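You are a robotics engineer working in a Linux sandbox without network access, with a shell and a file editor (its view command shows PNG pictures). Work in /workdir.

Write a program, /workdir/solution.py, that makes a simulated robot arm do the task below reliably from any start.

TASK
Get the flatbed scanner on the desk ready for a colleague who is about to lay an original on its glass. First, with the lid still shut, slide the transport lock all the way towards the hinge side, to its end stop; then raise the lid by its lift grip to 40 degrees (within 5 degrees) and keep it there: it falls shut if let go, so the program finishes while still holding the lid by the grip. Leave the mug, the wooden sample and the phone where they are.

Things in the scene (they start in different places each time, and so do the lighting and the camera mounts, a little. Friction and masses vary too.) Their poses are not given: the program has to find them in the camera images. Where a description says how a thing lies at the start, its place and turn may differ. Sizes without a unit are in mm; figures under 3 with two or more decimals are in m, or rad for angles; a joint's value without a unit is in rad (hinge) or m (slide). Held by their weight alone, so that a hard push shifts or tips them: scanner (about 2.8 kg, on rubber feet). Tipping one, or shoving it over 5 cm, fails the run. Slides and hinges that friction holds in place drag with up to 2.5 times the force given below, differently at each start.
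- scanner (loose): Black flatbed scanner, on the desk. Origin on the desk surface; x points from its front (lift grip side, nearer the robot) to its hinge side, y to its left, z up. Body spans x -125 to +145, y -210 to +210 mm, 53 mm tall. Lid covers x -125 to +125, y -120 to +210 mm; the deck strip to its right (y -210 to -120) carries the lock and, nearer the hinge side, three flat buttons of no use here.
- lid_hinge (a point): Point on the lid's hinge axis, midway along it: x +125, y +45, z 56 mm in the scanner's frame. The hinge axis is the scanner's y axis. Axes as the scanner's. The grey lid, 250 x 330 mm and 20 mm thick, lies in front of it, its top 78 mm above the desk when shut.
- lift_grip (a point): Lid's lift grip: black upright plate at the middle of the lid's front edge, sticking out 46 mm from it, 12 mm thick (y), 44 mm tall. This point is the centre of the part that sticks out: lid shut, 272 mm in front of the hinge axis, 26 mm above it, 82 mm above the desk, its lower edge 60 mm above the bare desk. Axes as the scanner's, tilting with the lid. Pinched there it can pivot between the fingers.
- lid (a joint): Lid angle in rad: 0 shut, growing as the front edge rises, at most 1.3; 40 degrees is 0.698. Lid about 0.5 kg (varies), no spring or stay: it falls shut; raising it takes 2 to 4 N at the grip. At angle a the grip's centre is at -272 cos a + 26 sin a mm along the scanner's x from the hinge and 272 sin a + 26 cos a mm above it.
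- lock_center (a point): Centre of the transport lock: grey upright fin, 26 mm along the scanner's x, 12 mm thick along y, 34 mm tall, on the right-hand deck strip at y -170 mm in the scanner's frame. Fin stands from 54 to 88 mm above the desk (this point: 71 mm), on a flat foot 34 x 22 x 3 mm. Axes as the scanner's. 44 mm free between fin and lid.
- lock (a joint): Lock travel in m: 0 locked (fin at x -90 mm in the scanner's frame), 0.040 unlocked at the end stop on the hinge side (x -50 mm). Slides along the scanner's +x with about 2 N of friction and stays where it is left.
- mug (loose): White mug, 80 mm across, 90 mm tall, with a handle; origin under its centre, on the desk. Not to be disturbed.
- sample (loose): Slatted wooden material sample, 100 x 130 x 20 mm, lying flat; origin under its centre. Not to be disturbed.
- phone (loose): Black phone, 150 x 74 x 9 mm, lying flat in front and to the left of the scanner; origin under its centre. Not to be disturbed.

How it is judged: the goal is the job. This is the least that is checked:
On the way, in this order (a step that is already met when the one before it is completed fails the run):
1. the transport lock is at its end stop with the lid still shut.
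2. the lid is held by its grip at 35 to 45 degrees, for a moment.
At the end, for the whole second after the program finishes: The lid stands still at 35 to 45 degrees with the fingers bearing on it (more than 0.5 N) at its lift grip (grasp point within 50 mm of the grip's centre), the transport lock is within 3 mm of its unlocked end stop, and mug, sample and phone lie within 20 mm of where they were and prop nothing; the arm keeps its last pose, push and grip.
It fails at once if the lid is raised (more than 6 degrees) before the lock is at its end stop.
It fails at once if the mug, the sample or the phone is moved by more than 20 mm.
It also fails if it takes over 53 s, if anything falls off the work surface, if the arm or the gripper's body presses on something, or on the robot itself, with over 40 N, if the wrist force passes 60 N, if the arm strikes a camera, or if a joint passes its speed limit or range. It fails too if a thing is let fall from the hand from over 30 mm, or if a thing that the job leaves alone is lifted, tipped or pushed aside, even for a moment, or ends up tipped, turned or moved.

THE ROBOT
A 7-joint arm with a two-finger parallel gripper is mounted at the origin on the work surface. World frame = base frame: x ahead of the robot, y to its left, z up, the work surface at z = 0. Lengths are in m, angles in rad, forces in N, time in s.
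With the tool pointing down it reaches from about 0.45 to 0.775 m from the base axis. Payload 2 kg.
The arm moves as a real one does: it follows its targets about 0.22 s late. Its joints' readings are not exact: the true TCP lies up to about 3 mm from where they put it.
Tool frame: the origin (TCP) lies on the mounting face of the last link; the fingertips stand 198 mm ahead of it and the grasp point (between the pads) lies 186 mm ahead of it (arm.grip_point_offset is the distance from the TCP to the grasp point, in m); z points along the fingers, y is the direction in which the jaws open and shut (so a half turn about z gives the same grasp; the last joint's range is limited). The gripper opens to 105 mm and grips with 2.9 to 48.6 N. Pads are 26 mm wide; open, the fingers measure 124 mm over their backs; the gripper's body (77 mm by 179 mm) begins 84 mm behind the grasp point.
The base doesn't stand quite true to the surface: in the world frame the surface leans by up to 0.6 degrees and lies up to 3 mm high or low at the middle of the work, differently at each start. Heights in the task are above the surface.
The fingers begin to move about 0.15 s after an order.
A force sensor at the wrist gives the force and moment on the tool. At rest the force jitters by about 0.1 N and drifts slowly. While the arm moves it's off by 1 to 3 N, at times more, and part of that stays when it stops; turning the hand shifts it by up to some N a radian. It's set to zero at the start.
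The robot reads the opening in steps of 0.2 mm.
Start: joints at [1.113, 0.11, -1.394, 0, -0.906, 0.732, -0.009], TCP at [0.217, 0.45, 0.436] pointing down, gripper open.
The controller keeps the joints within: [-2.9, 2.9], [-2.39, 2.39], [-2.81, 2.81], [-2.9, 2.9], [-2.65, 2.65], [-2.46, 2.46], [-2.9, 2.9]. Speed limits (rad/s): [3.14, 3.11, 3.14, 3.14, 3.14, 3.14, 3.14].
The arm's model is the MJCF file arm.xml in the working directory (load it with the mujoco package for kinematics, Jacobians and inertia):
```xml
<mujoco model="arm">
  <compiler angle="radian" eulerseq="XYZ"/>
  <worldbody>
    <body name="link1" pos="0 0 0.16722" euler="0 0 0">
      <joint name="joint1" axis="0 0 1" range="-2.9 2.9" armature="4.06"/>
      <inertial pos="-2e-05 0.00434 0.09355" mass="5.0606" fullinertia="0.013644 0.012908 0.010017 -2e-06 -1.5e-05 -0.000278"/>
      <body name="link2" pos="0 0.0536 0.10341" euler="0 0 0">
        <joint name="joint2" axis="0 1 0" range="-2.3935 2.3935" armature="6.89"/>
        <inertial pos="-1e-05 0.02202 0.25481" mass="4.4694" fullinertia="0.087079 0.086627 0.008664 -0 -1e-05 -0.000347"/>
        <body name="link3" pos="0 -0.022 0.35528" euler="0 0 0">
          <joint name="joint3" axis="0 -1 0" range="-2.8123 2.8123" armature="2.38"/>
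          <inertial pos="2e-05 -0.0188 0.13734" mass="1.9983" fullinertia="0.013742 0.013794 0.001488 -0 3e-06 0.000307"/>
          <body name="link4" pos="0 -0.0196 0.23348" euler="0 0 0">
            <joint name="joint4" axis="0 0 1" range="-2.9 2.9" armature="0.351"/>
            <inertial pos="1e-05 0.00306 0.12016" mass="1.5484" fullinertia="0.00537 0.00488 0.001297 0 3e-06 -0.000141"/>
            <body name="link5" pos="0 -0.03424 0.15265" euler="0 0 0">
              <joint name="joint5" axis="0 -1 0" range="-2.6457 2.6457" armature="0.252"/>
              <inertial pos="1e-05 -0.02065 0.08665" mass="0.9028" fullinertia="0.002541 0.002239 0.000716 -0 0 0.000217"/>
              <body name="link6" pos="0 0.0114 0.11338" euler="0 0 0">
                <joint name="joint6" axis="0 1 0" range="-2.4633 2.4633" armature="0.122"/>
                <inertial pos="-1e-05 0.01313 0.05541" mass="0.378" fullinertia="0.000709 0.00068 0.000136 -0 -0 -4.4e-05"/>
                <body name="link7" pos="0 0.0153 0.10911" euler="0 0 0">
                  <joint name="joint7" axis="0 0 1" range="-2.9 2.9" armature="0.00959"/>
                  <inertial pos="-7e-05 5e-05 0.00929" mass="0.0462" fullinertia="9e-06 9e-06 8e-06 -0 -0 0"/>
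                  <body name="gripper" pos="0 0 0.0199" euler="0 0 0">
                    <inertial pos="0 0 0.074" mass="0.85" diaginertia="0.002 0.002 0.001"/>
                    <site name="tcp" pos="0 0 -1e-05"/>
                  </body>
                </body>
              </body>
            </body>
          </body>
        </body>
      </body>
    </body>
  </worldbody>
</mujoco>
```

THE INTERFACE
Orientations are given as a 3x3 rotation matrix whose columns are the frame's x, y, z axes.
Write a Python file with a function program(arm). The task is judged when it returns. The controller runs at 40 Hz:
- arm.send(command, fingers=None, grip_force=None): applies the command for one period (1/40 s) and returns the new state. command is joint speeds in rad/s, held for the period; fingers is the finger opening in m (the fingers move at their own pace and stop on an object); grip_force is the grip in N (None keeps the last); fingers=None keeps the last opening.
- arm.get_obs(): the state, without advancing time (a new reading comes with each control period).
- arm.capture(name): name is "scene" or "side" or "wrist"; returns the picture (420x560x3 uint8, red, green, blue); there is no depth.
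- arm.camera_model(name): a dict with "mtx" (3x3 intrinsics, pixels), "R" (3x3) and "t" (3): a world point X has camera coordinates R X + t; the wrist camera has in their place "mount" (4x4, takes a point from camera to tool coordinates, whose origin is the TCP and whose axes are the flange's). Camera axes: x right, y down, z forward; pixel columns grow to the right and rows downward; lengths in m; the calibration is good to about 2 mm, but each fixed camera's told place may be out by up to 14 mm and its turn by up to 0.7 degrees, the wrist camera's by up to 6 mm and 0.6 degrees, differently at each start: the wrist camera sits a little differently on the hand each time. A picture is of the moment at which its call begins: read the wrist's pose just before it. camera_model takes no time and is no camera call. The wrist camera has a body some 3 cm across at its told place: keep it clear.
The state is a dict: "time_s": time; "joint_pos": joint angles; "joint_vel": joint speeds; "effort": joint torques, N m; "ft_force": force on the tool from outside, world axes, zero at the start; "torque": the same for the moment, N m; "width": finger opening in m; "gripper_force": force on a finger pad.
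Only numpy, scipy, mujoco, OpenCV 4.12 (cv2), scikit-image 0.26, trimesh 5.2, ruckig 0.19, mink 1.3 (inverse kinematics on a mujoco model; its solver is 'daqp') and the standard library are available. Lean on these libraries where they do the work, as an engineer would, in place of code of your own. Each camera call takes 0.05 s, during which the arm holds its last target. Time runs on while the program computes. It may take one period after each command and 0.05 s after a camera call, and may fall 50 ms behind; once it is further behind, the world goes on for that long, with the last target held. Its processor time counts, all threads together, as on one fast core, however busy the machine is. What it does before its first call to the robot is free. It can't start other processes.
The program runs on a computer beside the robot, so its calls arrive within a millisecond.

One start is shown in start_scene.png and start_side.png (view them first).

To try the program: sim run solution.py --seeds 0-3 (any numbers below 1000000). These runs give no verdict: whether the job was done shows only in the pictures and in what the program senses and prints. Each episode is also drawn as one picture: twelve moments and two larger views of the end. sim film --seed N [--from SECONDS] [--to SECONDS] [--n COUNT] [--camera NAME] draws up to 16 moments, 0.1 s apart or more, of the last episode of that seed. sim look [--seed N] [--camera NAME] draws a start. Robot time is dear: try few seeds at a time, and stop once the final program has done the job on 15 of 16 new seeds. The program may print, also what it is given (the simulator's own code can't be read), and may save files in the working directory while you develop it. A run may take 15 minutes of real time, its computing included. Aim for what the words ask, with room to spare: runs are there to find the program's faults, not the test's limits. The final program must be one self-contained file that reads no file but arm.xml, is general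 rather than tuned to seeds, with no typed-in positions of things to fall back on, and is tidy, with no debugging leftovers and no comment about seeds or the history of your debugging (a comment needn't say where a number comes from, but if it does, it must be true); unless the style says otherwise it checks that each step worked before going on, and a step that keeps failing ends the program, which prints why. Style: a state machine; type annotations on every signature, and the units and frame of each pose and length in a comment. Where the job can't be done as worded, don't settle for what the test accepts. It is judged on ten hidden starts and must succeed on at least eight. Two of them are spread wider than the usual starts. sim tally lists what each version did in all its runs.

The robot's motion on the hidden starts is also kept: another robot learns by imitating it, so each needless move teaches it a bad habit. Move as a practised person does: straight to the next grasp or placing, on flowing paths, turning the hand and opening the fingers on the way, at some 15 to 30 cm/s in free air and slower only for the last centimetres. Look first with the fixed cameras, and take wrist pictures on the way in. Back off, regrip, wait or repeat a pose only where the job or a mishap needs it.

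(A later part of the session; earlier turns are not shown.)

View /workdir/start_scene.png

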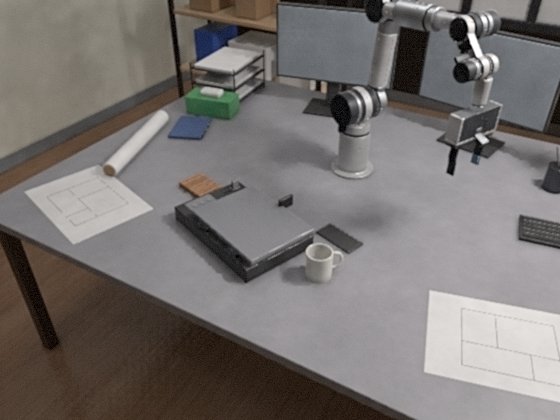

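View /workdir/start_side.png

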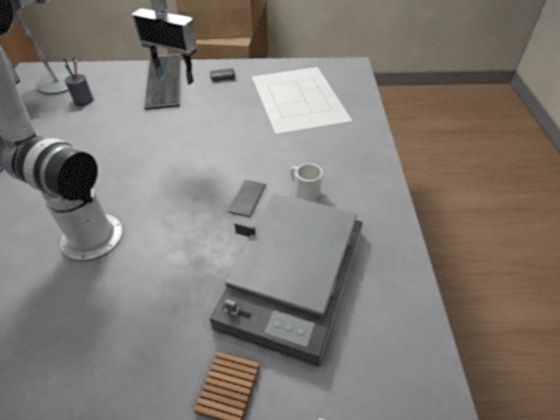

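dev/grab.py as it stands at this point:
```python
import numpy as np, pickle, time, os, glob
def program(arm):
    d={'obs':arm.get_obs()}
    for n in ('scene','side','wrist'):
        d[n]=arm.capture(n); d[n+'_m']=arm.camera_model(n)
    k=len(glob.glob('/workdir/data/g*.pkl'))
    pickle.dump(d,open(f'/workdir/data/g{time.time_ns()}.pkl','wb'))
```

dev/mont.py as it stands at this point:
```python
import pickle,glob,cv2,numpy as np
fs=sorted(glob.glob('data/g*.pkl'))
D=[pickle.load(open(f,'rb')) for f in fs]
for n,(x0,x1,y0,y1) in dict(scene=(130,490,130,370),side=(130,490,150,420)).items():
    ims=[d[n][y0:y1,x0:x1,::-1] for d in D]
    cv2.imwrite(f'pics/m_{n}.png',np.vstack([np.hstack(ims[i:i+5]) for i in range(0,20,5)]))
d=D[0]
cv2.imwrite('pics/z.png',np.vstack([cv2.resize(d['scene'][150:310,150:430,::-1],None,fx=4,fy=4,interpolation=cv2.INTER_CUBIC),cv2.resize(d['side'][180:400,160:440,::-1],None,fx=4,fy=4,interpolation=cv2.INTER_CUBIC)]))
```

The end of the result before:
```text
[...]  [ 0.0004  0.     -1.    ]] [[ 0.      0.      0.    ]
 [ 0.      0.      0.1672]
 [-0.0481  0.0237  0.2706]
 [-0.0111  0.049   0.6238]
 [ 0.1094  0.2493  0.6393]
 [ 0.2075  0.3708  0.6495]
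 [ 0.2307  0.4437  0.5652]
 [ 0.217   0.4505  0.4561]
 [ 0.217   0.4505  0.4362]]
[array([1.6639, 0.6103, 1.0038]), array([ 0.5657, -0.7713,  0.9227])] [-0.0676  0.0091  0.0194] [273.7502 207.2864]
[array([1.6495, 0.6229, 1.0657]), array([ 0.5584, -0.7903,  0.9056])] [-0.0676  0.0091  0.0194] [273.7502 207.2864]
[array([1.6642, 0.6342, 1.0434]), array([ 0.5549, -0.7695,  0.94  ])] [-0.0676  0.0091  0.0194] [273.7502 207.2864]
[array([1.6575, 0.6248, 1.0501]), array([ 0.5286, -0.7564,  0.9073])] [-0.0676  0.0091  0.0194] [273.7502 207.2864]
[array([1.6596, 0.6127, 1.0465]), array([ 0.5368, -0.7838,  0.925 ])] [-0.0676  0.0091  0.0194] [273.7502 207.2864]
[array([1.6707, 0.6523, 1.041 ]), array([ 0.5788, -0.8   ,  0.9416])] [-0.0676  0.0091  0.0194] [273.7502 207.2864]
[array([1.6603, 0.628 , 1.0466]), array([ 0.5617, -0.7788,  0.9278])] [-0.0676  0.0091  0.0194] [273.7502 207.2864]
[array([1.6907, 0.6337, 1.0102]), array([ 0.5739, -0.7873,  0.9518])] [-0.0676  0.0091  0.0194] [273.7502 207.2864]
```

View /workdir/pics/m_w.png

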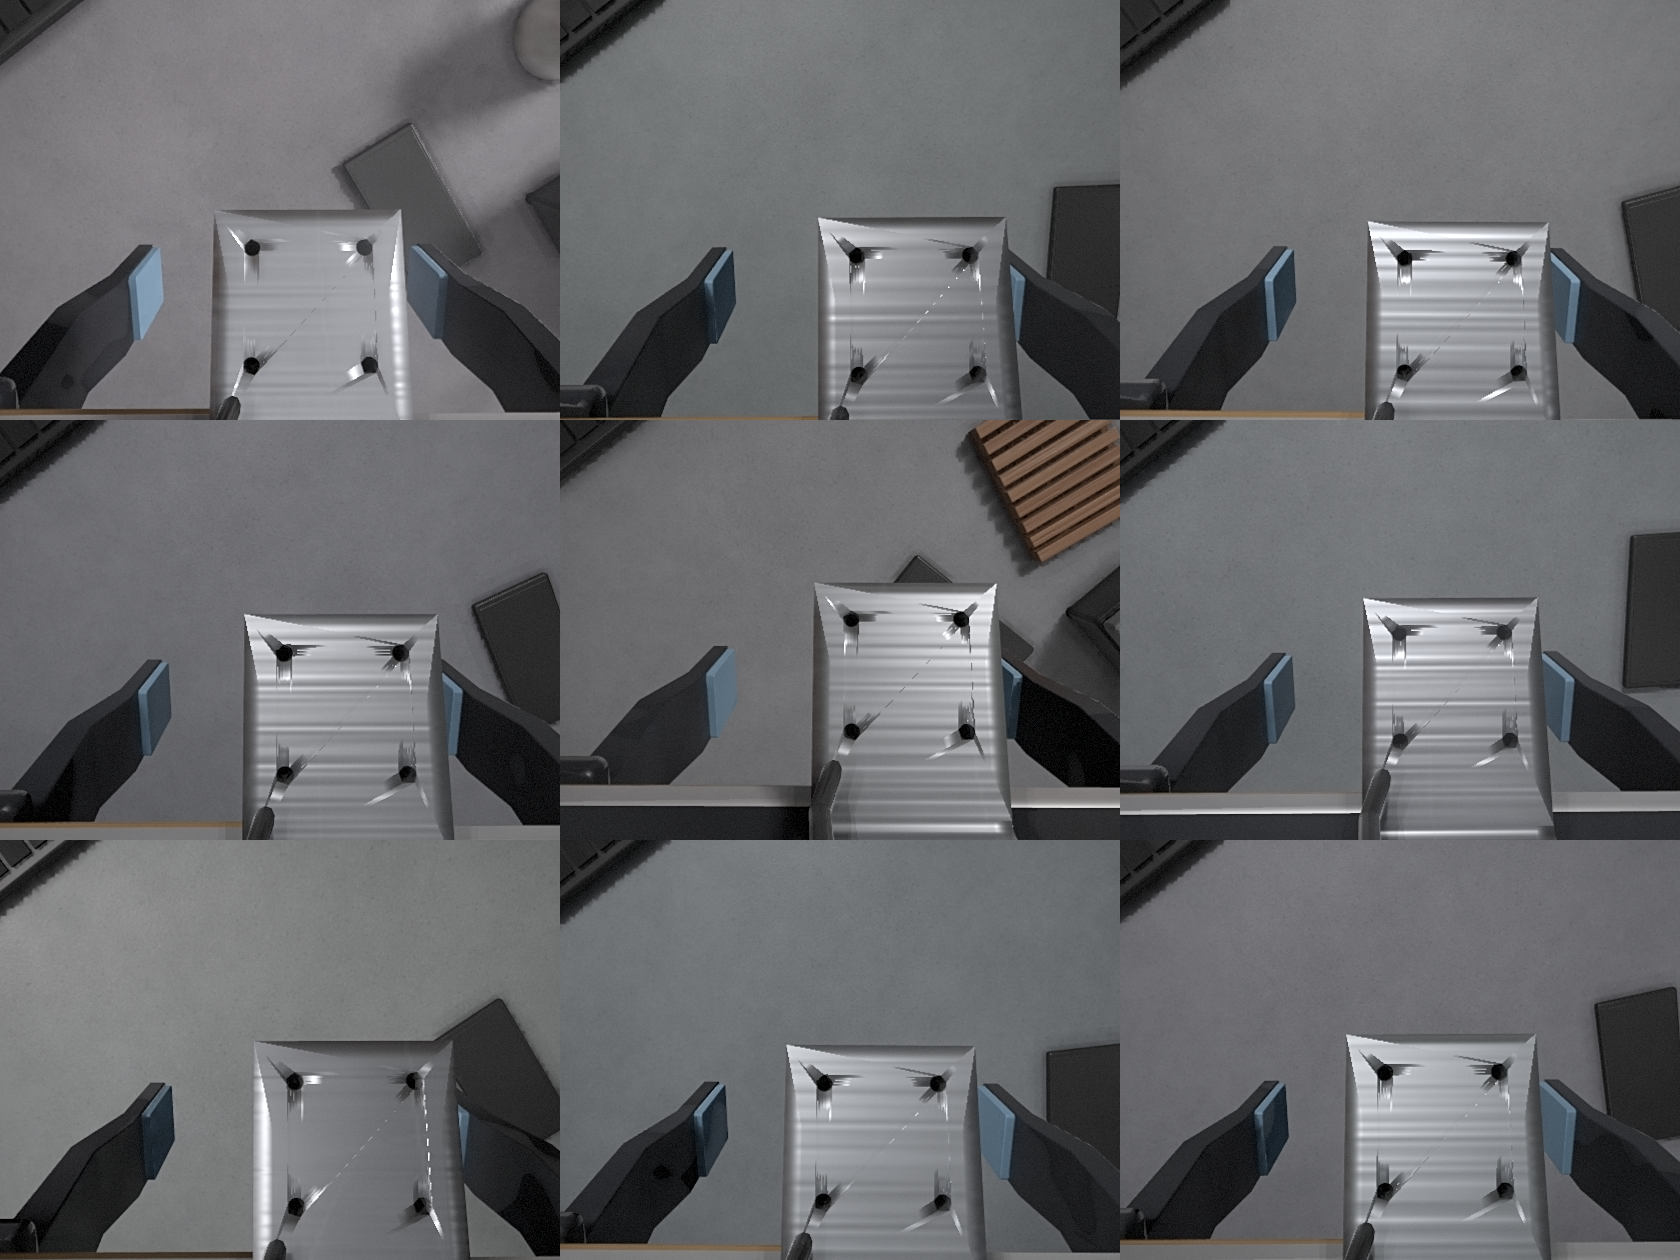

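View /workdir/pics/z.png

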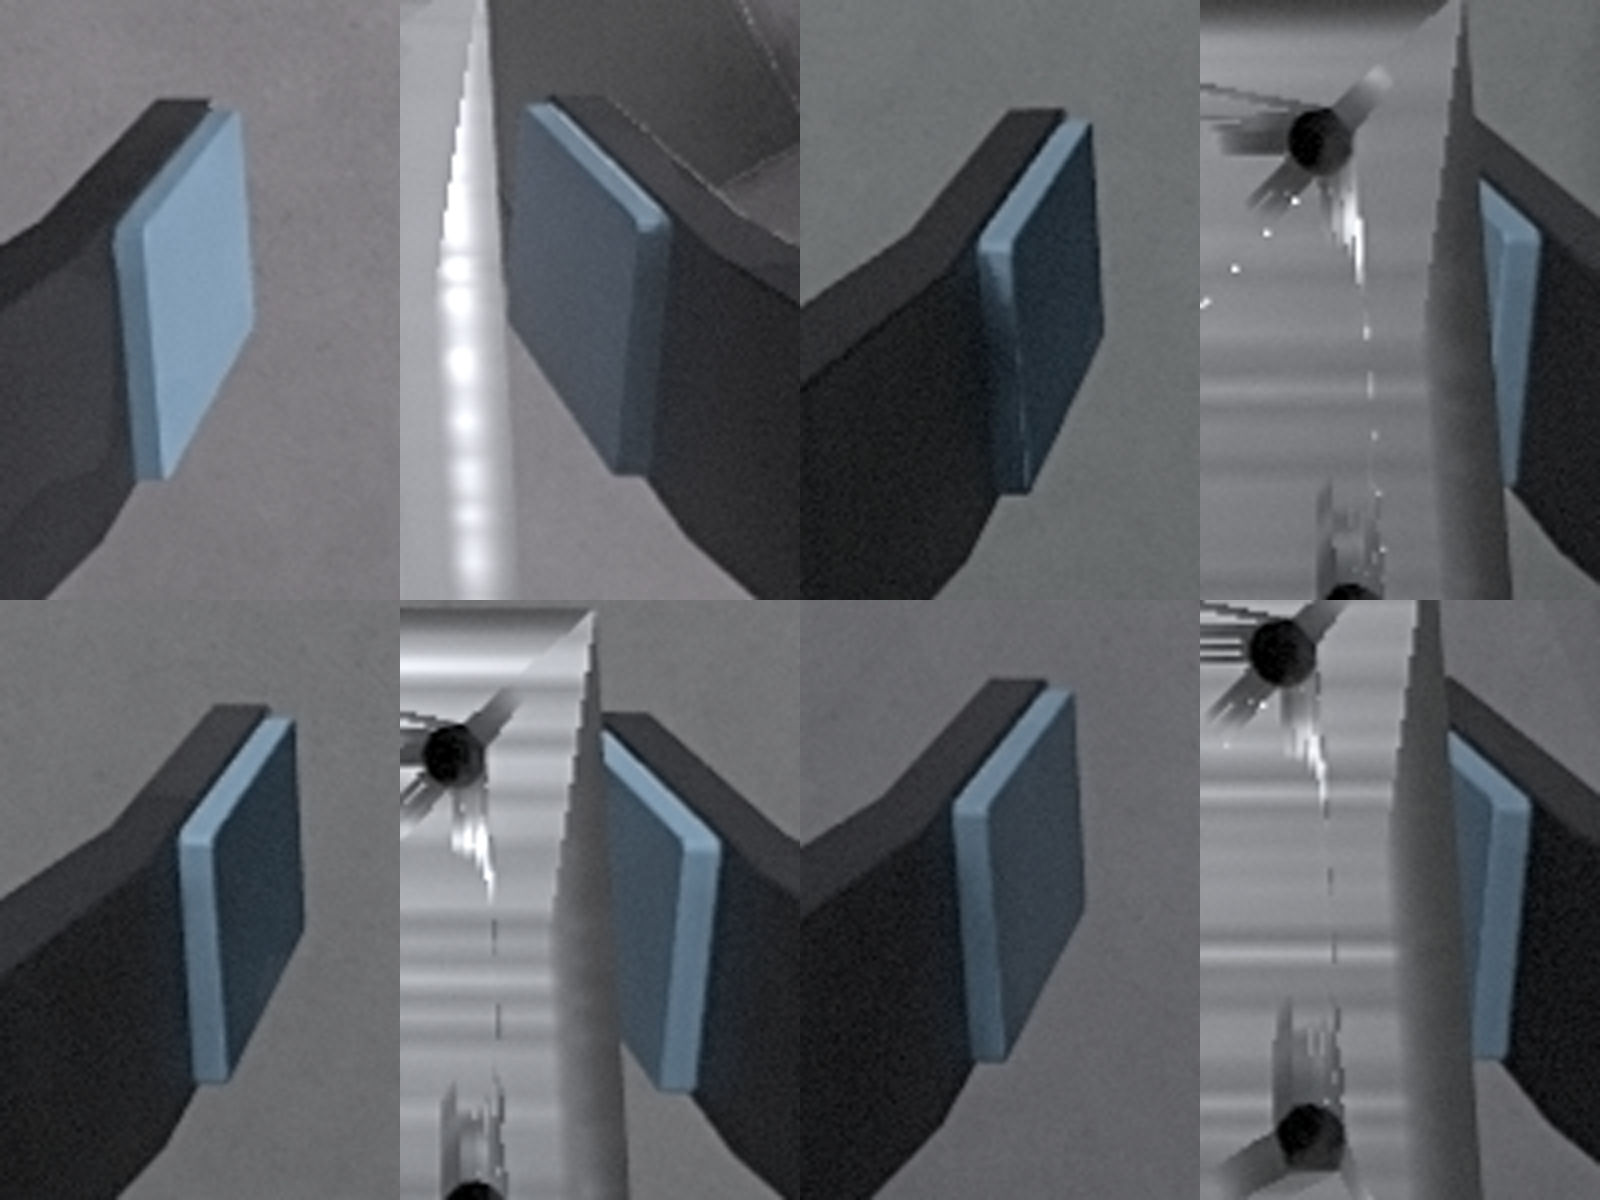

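```bash
cd /workdir; cat > dev/vis.py <<'E'
from __future__ import annotations
import itertools
from dataclasses import dataclass, field
import cv2, numpy as np
from scipy import ndimage
from scipy.spatial.transform import Rotation
cv2.setNumThreads(1)
Array=np.ndarray

def pose(position=(0,0,0), rotvec=(0,0,0)):
    out=np.eye(4); out[:3,:3]=cv2.Rodrigues(np.array(rotvec,float))[0]; out[:3,3]=position
    return out
def apply(T,p): return p@T[:3,:3].T+T[:3,3]
def project(mtx,p): return p[...,:2]/p[...,2:]*mtx[0,0]+mtx[:2,2]

DARK,SHADED,LIGHT=0,1,2
@dataclass
class Box:
    low: tuple; high: tuple; tone:int
    frame: Array=field(default_factory=lambda:np.eye(4))
    def edge_samples(self,spacing):
        pts,dirs=[],[]
        b=np.array([self.low,self.high])
        for axis in range(3):
            length=b[1,axis]-b[0,axis]
            if length<0.005: continue
            n=max(4,int(length/spacing))
            along=b[0,axis]+length*(np.arange(n)+1)/(n+1)
            for i,j in itertools.product((0,1),repeat=2):
                p=np.empty((n,3)); p[:,axis]=along; p[:,axis-1]=b[i,axis-1]; p[:,axis-2]=b[j,axis-2]
                pts.append(p); dirs.append(np.tile(self.frame[:3,axis],(n,1)))
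        return apply(self.frame,np.vstack(pts)),np.vstack(dirs)
    def hit(self,origin,rays):
        R=self.frame[:3,:3]
        o=(origin-self.frame[:3,3])@R; inv=1/(R.T@rays.T+1e-12)
        a=(np.array(self.low)-o)[:,None]*inv; b=(np.array(self.high)-o)[:,None]*inv
        entry=np.minimum(a,b); near=entry.max(0); far=np.maximum(a,b).min(0)
        tone=np.where(entry[2]==near,self.tone,min(self.tone,SHADED))
        return np.where((near<far)&(near>0),near,np.inf),tone

HINGE=np.array([.125,.045,.056])
def scanner_boxes(lock=0.,lid=0.):
    L=pose(HINGE,(0,lid,0))@pose(-HINGE); K=pose((lock,0,0))
    return [Box((-.125,-.21,.004),(.145,.21,.053),DARK),
            Box((.015,-.200,.053),(.125,-.132,.054),LIGHT),
            Box((-.125,-.12,.058),(.125,.21,.078),LIGHT,L),
            Box((-.170,.039,.060),(-.124,.051,.104),DARK,L),
            Box((-.107,-.181,.053),(-.073,-.159,.056),LIGHT,K),
            Box((-.103,-.176,.054),(-.077,-.164,.088),LIGHT,K)]

def cast(boxes,origin,rays):
    hits=[b.hit(origin,rays) for b in boxes]
    depth=np.array([h[0] for h in hits]); tone=np.array([h[1] for h in hits])
    first=depth.argmin(0); i=np.arange(len(rays))
    return depth[first,i],np.where(np.isfinite(depth[first,i]),tone[first,i],LIGHT)

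def visible_edges(boxes,T,mtx,spacing):
    s=[b.edge_samples(spacing) for b in boxes]
    pts=np.vstack([a for a,_ in s]); dirs=np.vstack([a for _,a in s])
    R=T[:3,:3]; origin=-T[:3,3]@R
    keep=cast(boxes,origin,pts-origin)[0]>0.998
    pts,dirs=pts[keep],dirs[keep]
    cam=apply(T,pts)
    normal=np.cross(cam,dirs@R.T)[:,:2]; normal/=np.linalg.norm(normal,axis=1,keepdims=True)
    step=(normal*cam[:,2:]/mtx[0,0])@R[:2]
    t=cast(boxes,origin,np.vstack([pts-origin+k*step for k in(-2.5,-.3,.3,2.5)]))[1].reshape(4,-1)
    keep=(t[0]==t[1])&(t[2]==t[3])&(t[1]!=t[2])
    c=(t[2]-t[1])[keep]
    return pts[keep],normal[keep]*np.sign(c)[:,None],np.abs(c)

def shade(img):
    return np.log(cv2.cvtColor(img,cv2.COLOR_RGB2GRAY).astype(np.float32)+20)

def sample(im,px):
    return cv2.remap(im,px.astype(np.float32),None,cv2.INTER_LINEAR,borderMode=cv2.BORDER_REPLICATE)

def coarse(views):
    xs=np.arange(.35,.95,.015); ys=np.arange(-.45,.45,.015); yaws=np.radians(np.arange(-80,81,5))
    grid=np.stack(np.meshgrid(xs,ys,[0.],indexing='ij'),-1).reshape(-1,3)
    total=0; boxes=scanner_boxes()[:4]
    for im,mtx,C in views:
        b=cv2.GaussianBlur(im,(0,0),3.)
        g=np.dstack(np.gradient(b)[::-1]); g/=np.linalg.norm(g,axis=2,keepdims=True)+.03
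        sc=[]
        G=(grid@(mtx@C[:3,:3]).T).astype(np.float32).T.copy()
        for yaw in yaws:
            pts,n,c=visible_edges(boxes,C@pose(grid.mean(0),(0,0,yaw)),mtx,.04)
            pts,n=pts[c==2],n[c==2].astype(np.float32)
            h=(apply(C@pose(rotvec=(0,0,yaw)),pts)@mtx.T).astype(np.float32)
            z=G[2]+h[:,2:]
            v=cv2.remap(g,(G[0]+h[:,:1])/z,(G[1]+h[:,1:2])/z,cv2.INTER_NEAREST)
            sc.append((n[:,0]@v[...,0]+n[:,1]@v[...,1])/len(pts))
        sc=np.reshape(sc,(len(yaws),len(xs),len(ys)))
        total=total+.5*sc+.5*ndimage.maximum_filter(sc,(1,3,3))
    k,i,j=np.unravel_index(total.argmax(),total.shape)
    rest=total.copy(); rest[max(k-3,0):k+4,max(i-4,0):i+5,max(j-4,0):j+5]=0
    return xs[i],ys[j],yaws[k],total.max()/2,rest.max()/2

def draw(img,boxes,T,mtx,S=3,spacing=.008):
    o=cv2.resize(img[:,:,::-1],None,fx=S,fy=S,interpolation=cv2.INTER_CUBIC)
    pts,n,c=visible_edges(boxes,T,mtx,spacing)
    for p,cc in zip(project(mtx,apply(T,pts)),c):
        cv2.circle(o,tuple(int(v) for v in ((p+.5)*S-.5)*4),4,(0,0,255) if cc==2 else (0,255,0),-1,cv2.LINE_AA,2)
    return o
def ext(m):
    C=np.eye(4);C[:3,:3]=m['R'];C[:3,3]=m['t'];return C
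if __name__=='__main__':
    import pickle,glob,time
    D=[pickle.load(open(f,'rb')) for f in sorted(glob.glob('data/g*.pkl'))]
    out=[]
    for d in D:
        t=time.process_time()
        r=coarse([(shade(d[n]),d[n+'_m']['mtx'],ext(d[n+'_m'])) for n in('scene','side')])
        print(np.round(r,3),round(np.degrees(r[2])),time.process_time()-t)
        out.append(draw(d['side'],scanner_boxes(),ext(d['side_m'])@pose((r[0],r[1],0),(0,0,r[2])),d['side_m']['mtx'],1)[100:400,150:450])
    cv2.imwrite('pics/z.png',np.vstack([np.hstack(out[i:i+5]) for i in range(0,20,5)]))
E
OMP_NUM_THREADS=1 python dev/vis.py
```

View /workdir/pics/z.png

```text
[0.59  0.135 0.087 0.408 0.213] 5 0.22534518700000006
[ 0.545  0.015 -0.262  0.519  0.237] -15 0.22900051899999996
[ 0.59  -0.015 -0.262  0.539  0.24 ] -15 0.22671891899999985
[ 0.59   0.    -0.175  0.554  0.266] -10 0.23118526399999983
[0.575 0.165 0.349 0.556 0.258] 20 0.23136545799999997
[ 0.56   0.    -0.349  0.526  0.248] -20 0.218776337
[0.635 0.045 0.    0.533 0.289] 0 0.23629662100000015
[ 0.56  -0.045 -0.349  0.471  0.223] -20 0.22262653499999985
[ 0.56   0.015 -0.262  0.529  0.26 ] -15 0.2305653249999997
[0.575 0.015 0.    0.508 0.245] 0 0.2354689590000003
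[ 0.59  -0.03  -0.349  0.546  0.235] -20 0.2284195069999999
[ 0.59   0.045 -0.262  0.508  0.235] -15 0.23347534999999997
[ 0.56   0.03  -0.175  0.506  0.285] -10 0.23548399699999978
[ 0.545  0.015 -0.262  0.579  0.283] -15 0.23247890900000012
[0.56  0.06  0.175 0.428 0.236] 10 0.2217534640000003
[ 0.59   0.18  -0.175  0.53   0.262] -10 0.251302742
[ 0.56  -0.075 -0.262  0.475  0.274] -15 0.23159009300000033
[ 0.62  -0.15  -0.349  0.556  0.238] -20 0.23733431700000018
[ 0.59   0.09  -0.175  0.526  0.281] -10 0.2275652699999995
[ 0.62  -0.015 -0.436  0.557  0.222] -25 0.2283521420000003
```

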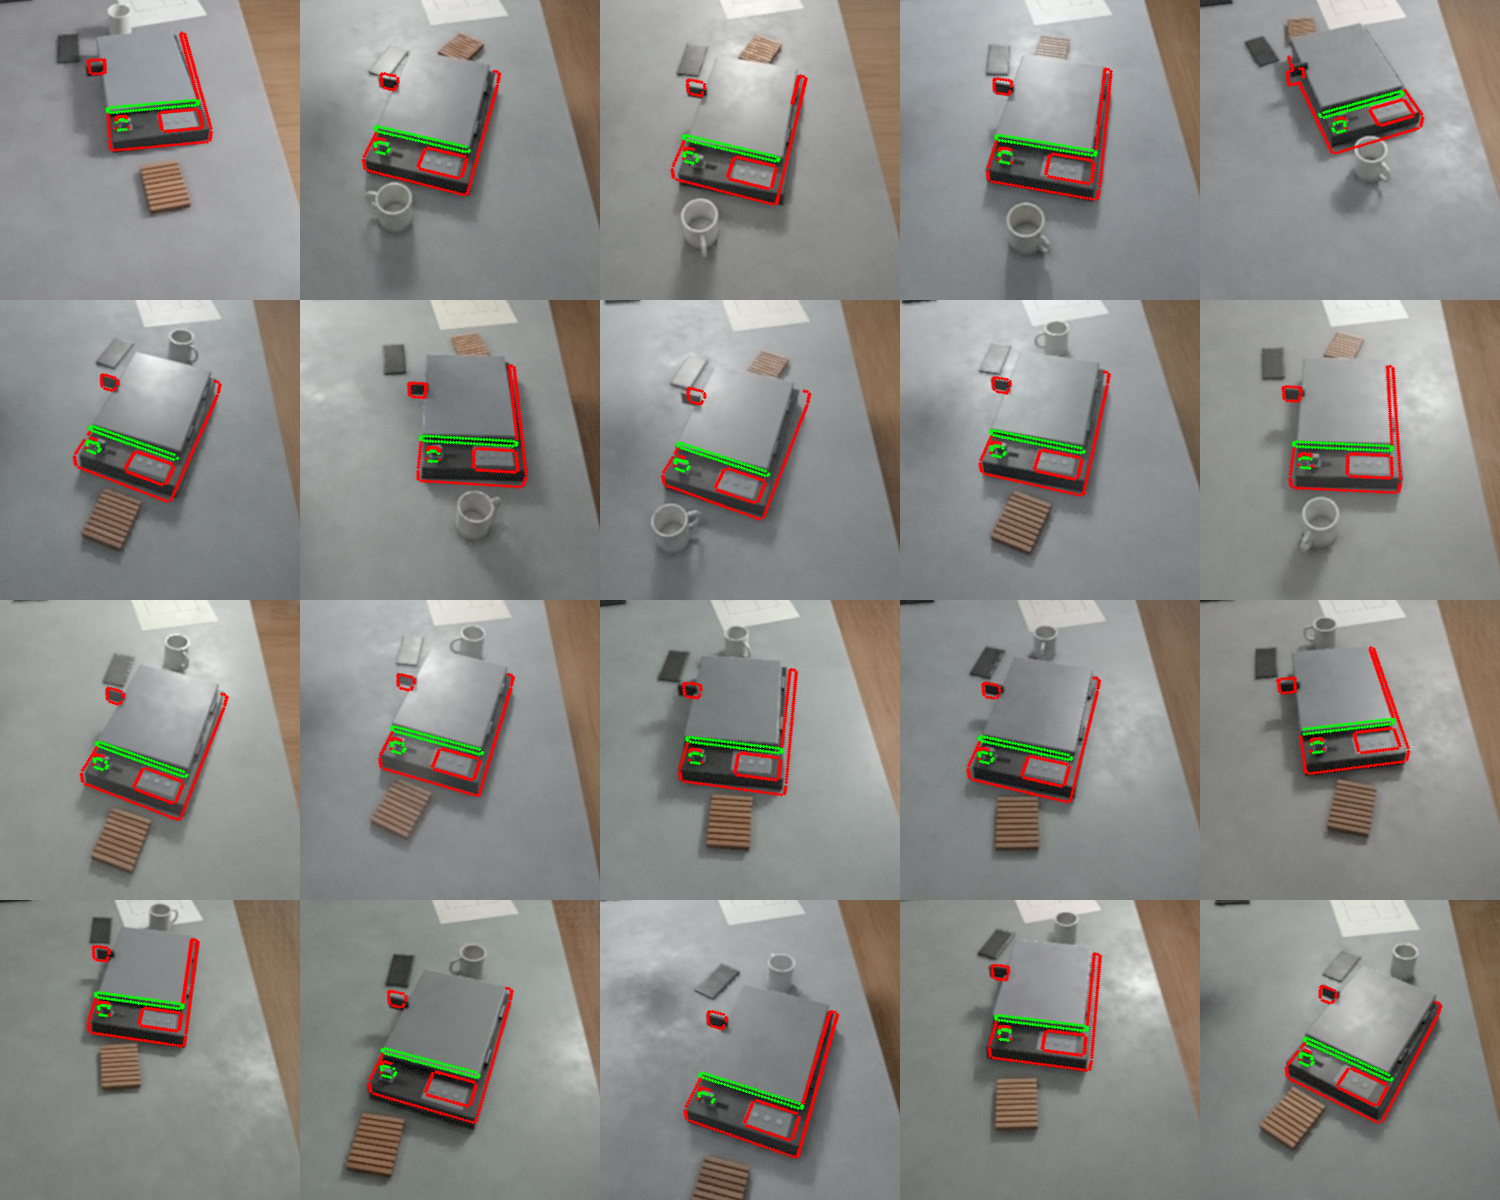

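```bash
cd /workdir; cat dev/vis.py | sed '/^if __name__/,$d' > dev/fly.py; cat >> dev/fly.py <<'E'
import mujoco, mink, pickle, time
MODEL=mujoco.MjModel.from_xml_path('arm.xml')
def program(arm):
    cfg=mink.Configuration(MODEL); meas=mink.Configuration(MODEL)
    task=mink.FrameTask('tcp','site',1.,.5); post=mink.PostureTask(MODEL,[0,0,0,.02,.005,.005,0.])
    obs=arm.get_obs(); cfg.update(obs['joint_pos']); post.set_target(cfg.q)
    def fk(q):
        meas.update(q); return meas.get_transform_frame_to_world('tcp','site').as_matrix()
    L={'pics':[],'log':[]}
    for n in ('scene','side','wrist'):
        L[n]=arm.capture(n); L[n+'_m']=arm.camera_model(n)
    L['obs']=obs
    r=coarse([(shade(L[n]),L[n+'_m']['mtx'],ext(L[n+'_m'])) for n in('scene','side')])
    L['coarse']=r
    S=pose((r[0],r[1],0),(0,0,r[2]))
    T0=fk(obs['joint_pos']); p0=apply(T0,np.array([0,0,.1862])); yaw0=np.arctan2(-T0[1,0],-T0[0,0])
    def go(p,yaw,w=None):
        R=pose(rotvec=(0,0,yaw))@np.diag([-1,1,-1,1.]); R[:3,3]=p+[0,0,.1862]
        task.set_target(mink.SE3.from_matrix(R))
        v=mink.solve_ik(cfg,[task,post],.025,'daqp',damping=1e-4); cfg.integrate_inplace(v,.025)
        o=arm.send(v,fingers=w); L['log'].append((o,cfg.q.copy(),p,fk(o['joint_pos']))); return o
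    def pic():
        o=arm.get_obs(); L['pics'].append((fk(o['joint_pos']),o,arm.capture('wrist')))
    p3=apply(S,np.array([-.09,-.17,.135])); p2=p3+[0,0,.15]; p1=p0+(p3-p0)/3; p1[2]=p0[2]
    N=140
    for i in range(1,N+30):
        u=min(i/N,1); s=3*u*u-2*u**3
        go((1-s)**3*p0+3*(1-s)**2*s*p1+3*(1-s)*s*s*p2+s**3*p3,yaw0+(r[2]-yaw0)*min(1,s/.8),.045 if i>100 else None)
        if i in (50,60,70,80,90,100,115,N+29): pic()
    p4=apply(S,np.array([-.15,-.10,.23]))
    for i in range(1,70):
        u=min(i/40,1); s=3*u*u-2*u**3
        go(p3+(p4-p3)*s,r[2])
    pic()
    pickle.dump(L,open(f'/workdir/data/f{time.time_ns()}.pkl','wb'))
E
sim run dev/fly.py --seeds 1-3; cat > dev/a.py <<'E'
import pickle,glob,cv2,numpy as np
np.set_printoptions(precision=4,suppress=True,linewidth=170)
F=[pickle.load(open(f,'rb')) for f in sorted(glob.glob('data/f*.pkl'))]
L=F[0]
ims=[p[2][:,:,::-1] for p in L['pics']]
cv2.imwrite('pics/z.png',np.vstack([np.hstack(ims[i:i+3]) for i in range(0,9,3)]))
for o,q,p,T in L['log'][::5]:
    print(round(o['time_s'],3),p,T[:3,3]+T[:3,2]*.1862,o['ft_force'].round(1),round(o['width'],4),q.round(2))
E
python dev/a.py
```

View /workdir/pics/z.png

```text
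seed 1: ran (8.02 s, 0.17 s of it while the program computed)
  peaks (forces smoothed over 0.04 s; joint_speed as a share of its limit): {'wrist_N': 0.91, 'joint_speed': 0.22}
seed 2: ran (8.02 s, 0.17 s of it while the program computed)
  peaks (forces smoothed over 0.04 s; joint_speed as a share of its limit): {'wrist_N': 0.91, 'joint_speed': 0.28}
seed 3: ran (8.01 s, 0.16 s of it while the program computed)
  peaks (forces smoothed over 0.04 s; joint_speed as a share of its limit): {'wrist_N': 0.91, 'joint_speed': 0.28}
seed 1 drawn, picture: /workdir/pics/film_23_1.png
seed 2 drawn, picture: /workdir/pics/film_23_2.png
seed 3 drawn, picture: /workdir/pics/film_23_3.png
3 run
0.333 [0.2168 0.4502 0.2494] [0.2168 0.4503 0.2494] [-0.   0.   0.1] 0.1052 [ 1.11  0.11 -1.4   0.   -0.91  0.73 -0.01]
0.458 [0.2182 0.447  0.2494] [0.2168 0.4503 0.2493] [-0.   0.1  0. ] 0.1052 [ 1.11  0.1  -1.4  -0.   -0.91  0.73 -0.01]
0.583 [0.2213 0.4395 0.2494] [0.2167 0.4499 0.2495] [-0.4  0.5  0.2] 0.1052 [ 1.1   0.09 -1.42 -0.   -0.91  0.73  0.  ]
0.708 [0.2263 0.4277 0.2495] [0.2186 0.4454 0.2497] [-0.   0.1 -0.5] 0.1052 [ 1.07  0.07 -1.44 -0.   -0.91  0.72  0.01]
0.833 [0.2332 0.4116 0.2497] [0.2231 0.4365 0.2501] [-0.2  0.9 -0.8] 0.1052 [ 1.05  0.04 -1.47 -0.   -0.91  0.72  0.02]
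0.958 [0.2418 0.3912 0.2501] [0.2291 0.4227 0.2504] [-0.1  0.3 -0.4] 0.1052 [ 1.01 -0.   -1.51 -0.   -0.91  0.72  0.03]
1.083 [0.2523 0.3665 0.2506] [0.2367 0.4049 0.2507] [-0.1 -0.2 -1.1] 0.1052 [ 0.96 -0.04 -1.55 -0.   -0.92  0.72  0.04]
1.208 [0.2645 0.3377 0.2513] [0.2461 0.3832 0.2513] [-0.2 -0.2 -0.4] 0.1052 [ 0.9  -0.09 -1.59 -0.   -0.92  0.72  0.04]
1.333 [0.2783 0.3052 0.252 ] [0.2573 0.3577 0.2519] [-0.1 -0.2  0. ] 0.1052 [ 0.82 -0.13 -1.63 -0.   -0.92  0.73  0.03]
1.458 [0.2935 0.2692 0.2526] [0.2705 0.3285 0.2526] [ 0.7 -0.2 -0.2] 0.1052 [ 0.73 -0.18 -1.66 -0.   -0.92  0.73  0.02]
1.633 [0.3099 0.2306 0.253 ] [0.2917 0.2817 0.2537] [-0.2 -1.   0. ] 0.1052 [ 0.63 -0.21 -1.69 -0.   -0.92  0.74 -0.01]
1.758 [0.3271 0.19   0.253 ] [0.3047 0.2506 0.2541] [ 0.1 -0.4  0.5] 0.1052 [ 0.51 -0.23 -1.71 -0.   -0.92  0.74 -0.04]
1.933 [0.3447 0.1484 0.2522] [0.3253 0.2027 0.254 ] [ 0.5 -1.5 -0.3] 0.1052 [ 0.39 -0.24 -1.72 -0.   -0.92  0.74 -0.07]
2.058 [0.3623 0.1067 0.2506] [0.3386 0.1693 0.2535] [-0.8  0.2 -0. ] 0.1052 [ 0.27 -0.24 -1.72 -0.   -0.92  0.74 -0.11]
2.233 [0.3796 0.066  0.2478] [0.3579 0.1191 0.2525] [ 0.5 -1.1  0.6] 0.1052 [ 0.16 -0.22 -1.71 -0.   -0.91  0.74 -0.13]
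2.358 [0.3961 0.0271 0.2437] [0.3694 0.0857 0.2498] [ 0.5  0.1 -0.5] 0.1052 [ 0.06 -0.18 -1.69 -0.   -0.9   0.73 -0.15]
2.533 [ 0.4113 -0.0089  0.2381] [0.3867 0.039  0.2441] [-0.1 -1.1  0.4] 0.1052 [-0.03 -0.14 -1.67 -0.   -0.89  0.72 -0.15]
2.658 [ 0.4251 -0.0414  0.231 ] [0.3989 0.0092 0.2401] [ 0.6 -0.5 -1.2] 0.1052 [-0.11 -0.09 -1.64 -0.   -0.88  0.71 -0.15]
2.833 [ 0.4371 -0.0697  0.2225] [ 0.416  -0.0305  0.2328] [ 0.4 -0.7  0.3] 0.1052 [-0.17 -0.05 -1.62 -0.   -0.87  0.7  -0.13]
2.958 [ 0.4471 -0.0935  0.2127] [ 0.4256 -0.0546  0.2262] [ 0.4 -1.  -0.6] 0.1052 [-0.22 -0.   -1.6  -0.   -0.86  0.69 -0.1 ]
3.133 [ 0.4553 -0.1126  0.2018] [ 0.4387 -0.0847  0.2155] [-0.2 -1.  -0.3] 0.1052 [-0.25  0.04 -1.59 -0.   -0.85  0.67 -0.08]
3.258 [ 0.4615 -0.1273  0.1902] [ 0.4468 -0.102   0.2072] [ 0.3 -0.9 -0.3] 0.1052 [-0.28  0.07 -1.58 -0.   -0.84  0.66 -0.1 ]
3.383 [ 0.4659 -0.1378  0.1784] [ 0.4555 -0.1165  0.1985] [-0.3 -1.3 -0.2] 0.0904 [-0.3   0.1  -1.58 -0.   -0.83  0.64 -0.12]
3.558 [ 0.4689 -0.1447  0.1668] [ 0.4637 -0.1333  0.1824] [-0.2 -0.7 -0.1] 0.0606 [-0.31  0.12 -1.58 -0.   -0.82  0.63 -0.13]
3.683 [ 0.4706 -0.1488  0.1562] [ 0.4672 -0.1407  0.173 ] [ 0.2 -1.  -0.2] 0.0465 [-0.32  0.13 -1.59 -0.   -0.81  0.61 -0.14]
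3.808 [ 0.4715 -0.1509  0.1472] [ 0.4717 -0.1462  0.1661] [ 0.4 -0.4 -0. ] 0.0451 [-0.32  0.14 -1.6   0.   -0.8   0.6  -0.14]
3.933 [ 0.4718 -0.1516  0.1403] [ 0.4735 -0.1496  0.157 ] [ 0.5 -0.7  0.1] 0.045 [-0.32  0.15 -1.61  0.   -0.79  0.59 -0.15]
4.058 [ 0.4718 -0.1518  0.1361] [ 0.4727 -0.1509  0.1473] [ 0.1 -1.3 -0.1] 0.045 [-0.32  0.15 -1.62  0.   -0.79  0.59 -0.15]
4.183 [ 0.4718 -0.1518  0.135 ] [ 0.4724 -0.1515  0.1408] [ 0.3 -0.6 -0.9] 0.045 [-0.32  0.15 -1.62  0.   -0.78  0.59 -0.15]
4.308 [ 0.4718 -0.1518  0.135 ] [ 0.4723 -0.1517  0.1375] [ 0.1 -1.  -0.3] 0.045 [-0.32  0.15 -1.62  0.   -0.78  0.59 -0.15]
4.433 [ 0.4718 -0.1518  0.135 ] [ 0.4724 -0.1518  0.1364] [-0.3 -1.  -0.1] 0.045 [-0.32  0.15 -1.62  0.   -0.78  0.59 -0.15]
4.558 [ 0.4718 -0.1518  0.135 ] [ 0.4724 -0.1519  0.136 ] [-0.3 -0.8 -0.2] 0.045 [-0.32  0.15 -1.62  0.   -0.78  0.59 -0.15]
4.683 [ 0.4718 -0.1518  0.135 ] [ 0.4723 -0.1519  0.1358] [-0.1 -0.8 -0. ] 0.045 [-0.32  0.15 -1.62  0.   -0.78  0.59 -0.15]
4.808 [ 0.4718 -0.1518  0.135 ] [ 0.4723 -0.1519  0.1357] [-0.1 -0.8  0. ] 0.045 [-0.32  0.15 -1.62  0.   -0.78  0.59 -0.15]
4.983 [ 0.4715 -0.1512  0.1357] [ 0.4723 -0.1519  0.1357] [-0.4 -0.7 -0.2] 0.045 [-0.32  0.15 -1.62  0.   -0.79  0.59 -0.14]
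5.108 [ 0.468  -0.1453  0.1427] [ 0.4721 -0.1519  0.1355] [-0.3 -1.1  0. ] 0.045 [-0.31  0.13 -1.62  0.   -0.79  0.59 -0.14]
5.233 [ 0.4617 -0.1346  0.1555] [ 0.4714 -0.1515  0.1365] [ 0.4 -1.7 -0.9] 0.045 [-0.29  0.1  -1.63  0.   -0.81  0.61 -0.12]
5.358 [ 0.4536 -0.121   0.1719] [ 0.4663 -0.1442  0.1462] [ 0.5 -1.1 -0.4] 0.045 [-0.27  0.06 -1.64  0.   -0.82  0.63 -0.1 ]
5.483 [ 0.4449 -0.1062  0.1896] [ 0.4598 -0.1315  0.1615] [-0.1 -1.  -0.3] 0.045 [-0.24  0.01 -1.64  0.   -0.84  0.65 -0.07]
5.608 [ 0.4366 -0.0921  0.2064] [ 0.4524 -0.1174  0.1784] [ 0.4 -1.1 -0.2] 0.045 [-0.22 -0.03 -1.64  0.   -0.86  0.67 -0.04]
5.733 [ 0.4298 -0.0807  0.2201] [ 0.4443 -0.1032  0.1954] [-0.3 -0.8  0.5] 0.045 [-0.2  -0.06 -1.64  0.   -0.88  0.69 -0.02]
5.858 [ 0.4257 -0.0737  0.2285] [ 0.4362 -0.0901  0.2105] [-0.2 -0.8 -0.3] 0.045 [-0.18 -0.08 -1.63  0.   -0.88  0.7  -0.01]
5.983 [ 0.4249 -0.0724  0.23  ] [ 0.4293 -0.0799  0.2209] [-0.3 -0.2  0.2] 0.045 [-0.18 -0.08 -1.63  0.   -0.88  0.7  -0.  ]
6.108 [ 0.4249 -0.0724  0.23  ] [ 0.4256 -0.0746  0.226 ] [ 0.  -0.6  0.2] 0.045 [-0.18 -0.08 -1.63  0.   -0.88  0.7  -0.  ]
6.233 [ 0.4249 -0.0724  0.23  ] [ 0.4242 -0.073   0.2274] [-0.3 -0.9 -0.3] 0.045 [-0.18 -0.08 -1.63  0.   -0.88  0.7  -0.  ]
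6.358 [ 0.4249 -0.0724  0.23  ] [ 0.4245 -0.0727  0.2288] [ 0.2 -0.7 -0.4] 0.045 [-0.18 -0.08 -1.63  0.   -0.88  0.71 -0.  ]
6.483 [ 0.4249 -0.0724  0.23  ] [ 0.4249 -0.0726  0.2297] [-0.  -0.8 -0.1] 0.045 [-0.18 -0.08 -1.63  0.   -0.88  0.71 -0.  ]
6.608 [ 0.4249 -0.0724  0.23  ] [ 0.425  -0.0725  0.2301] [ 0.1 -0.6 -0.1] 0.045 [-0.18 -0.08 -1.63  0.   -0.88  0.71 -0.  ]
```

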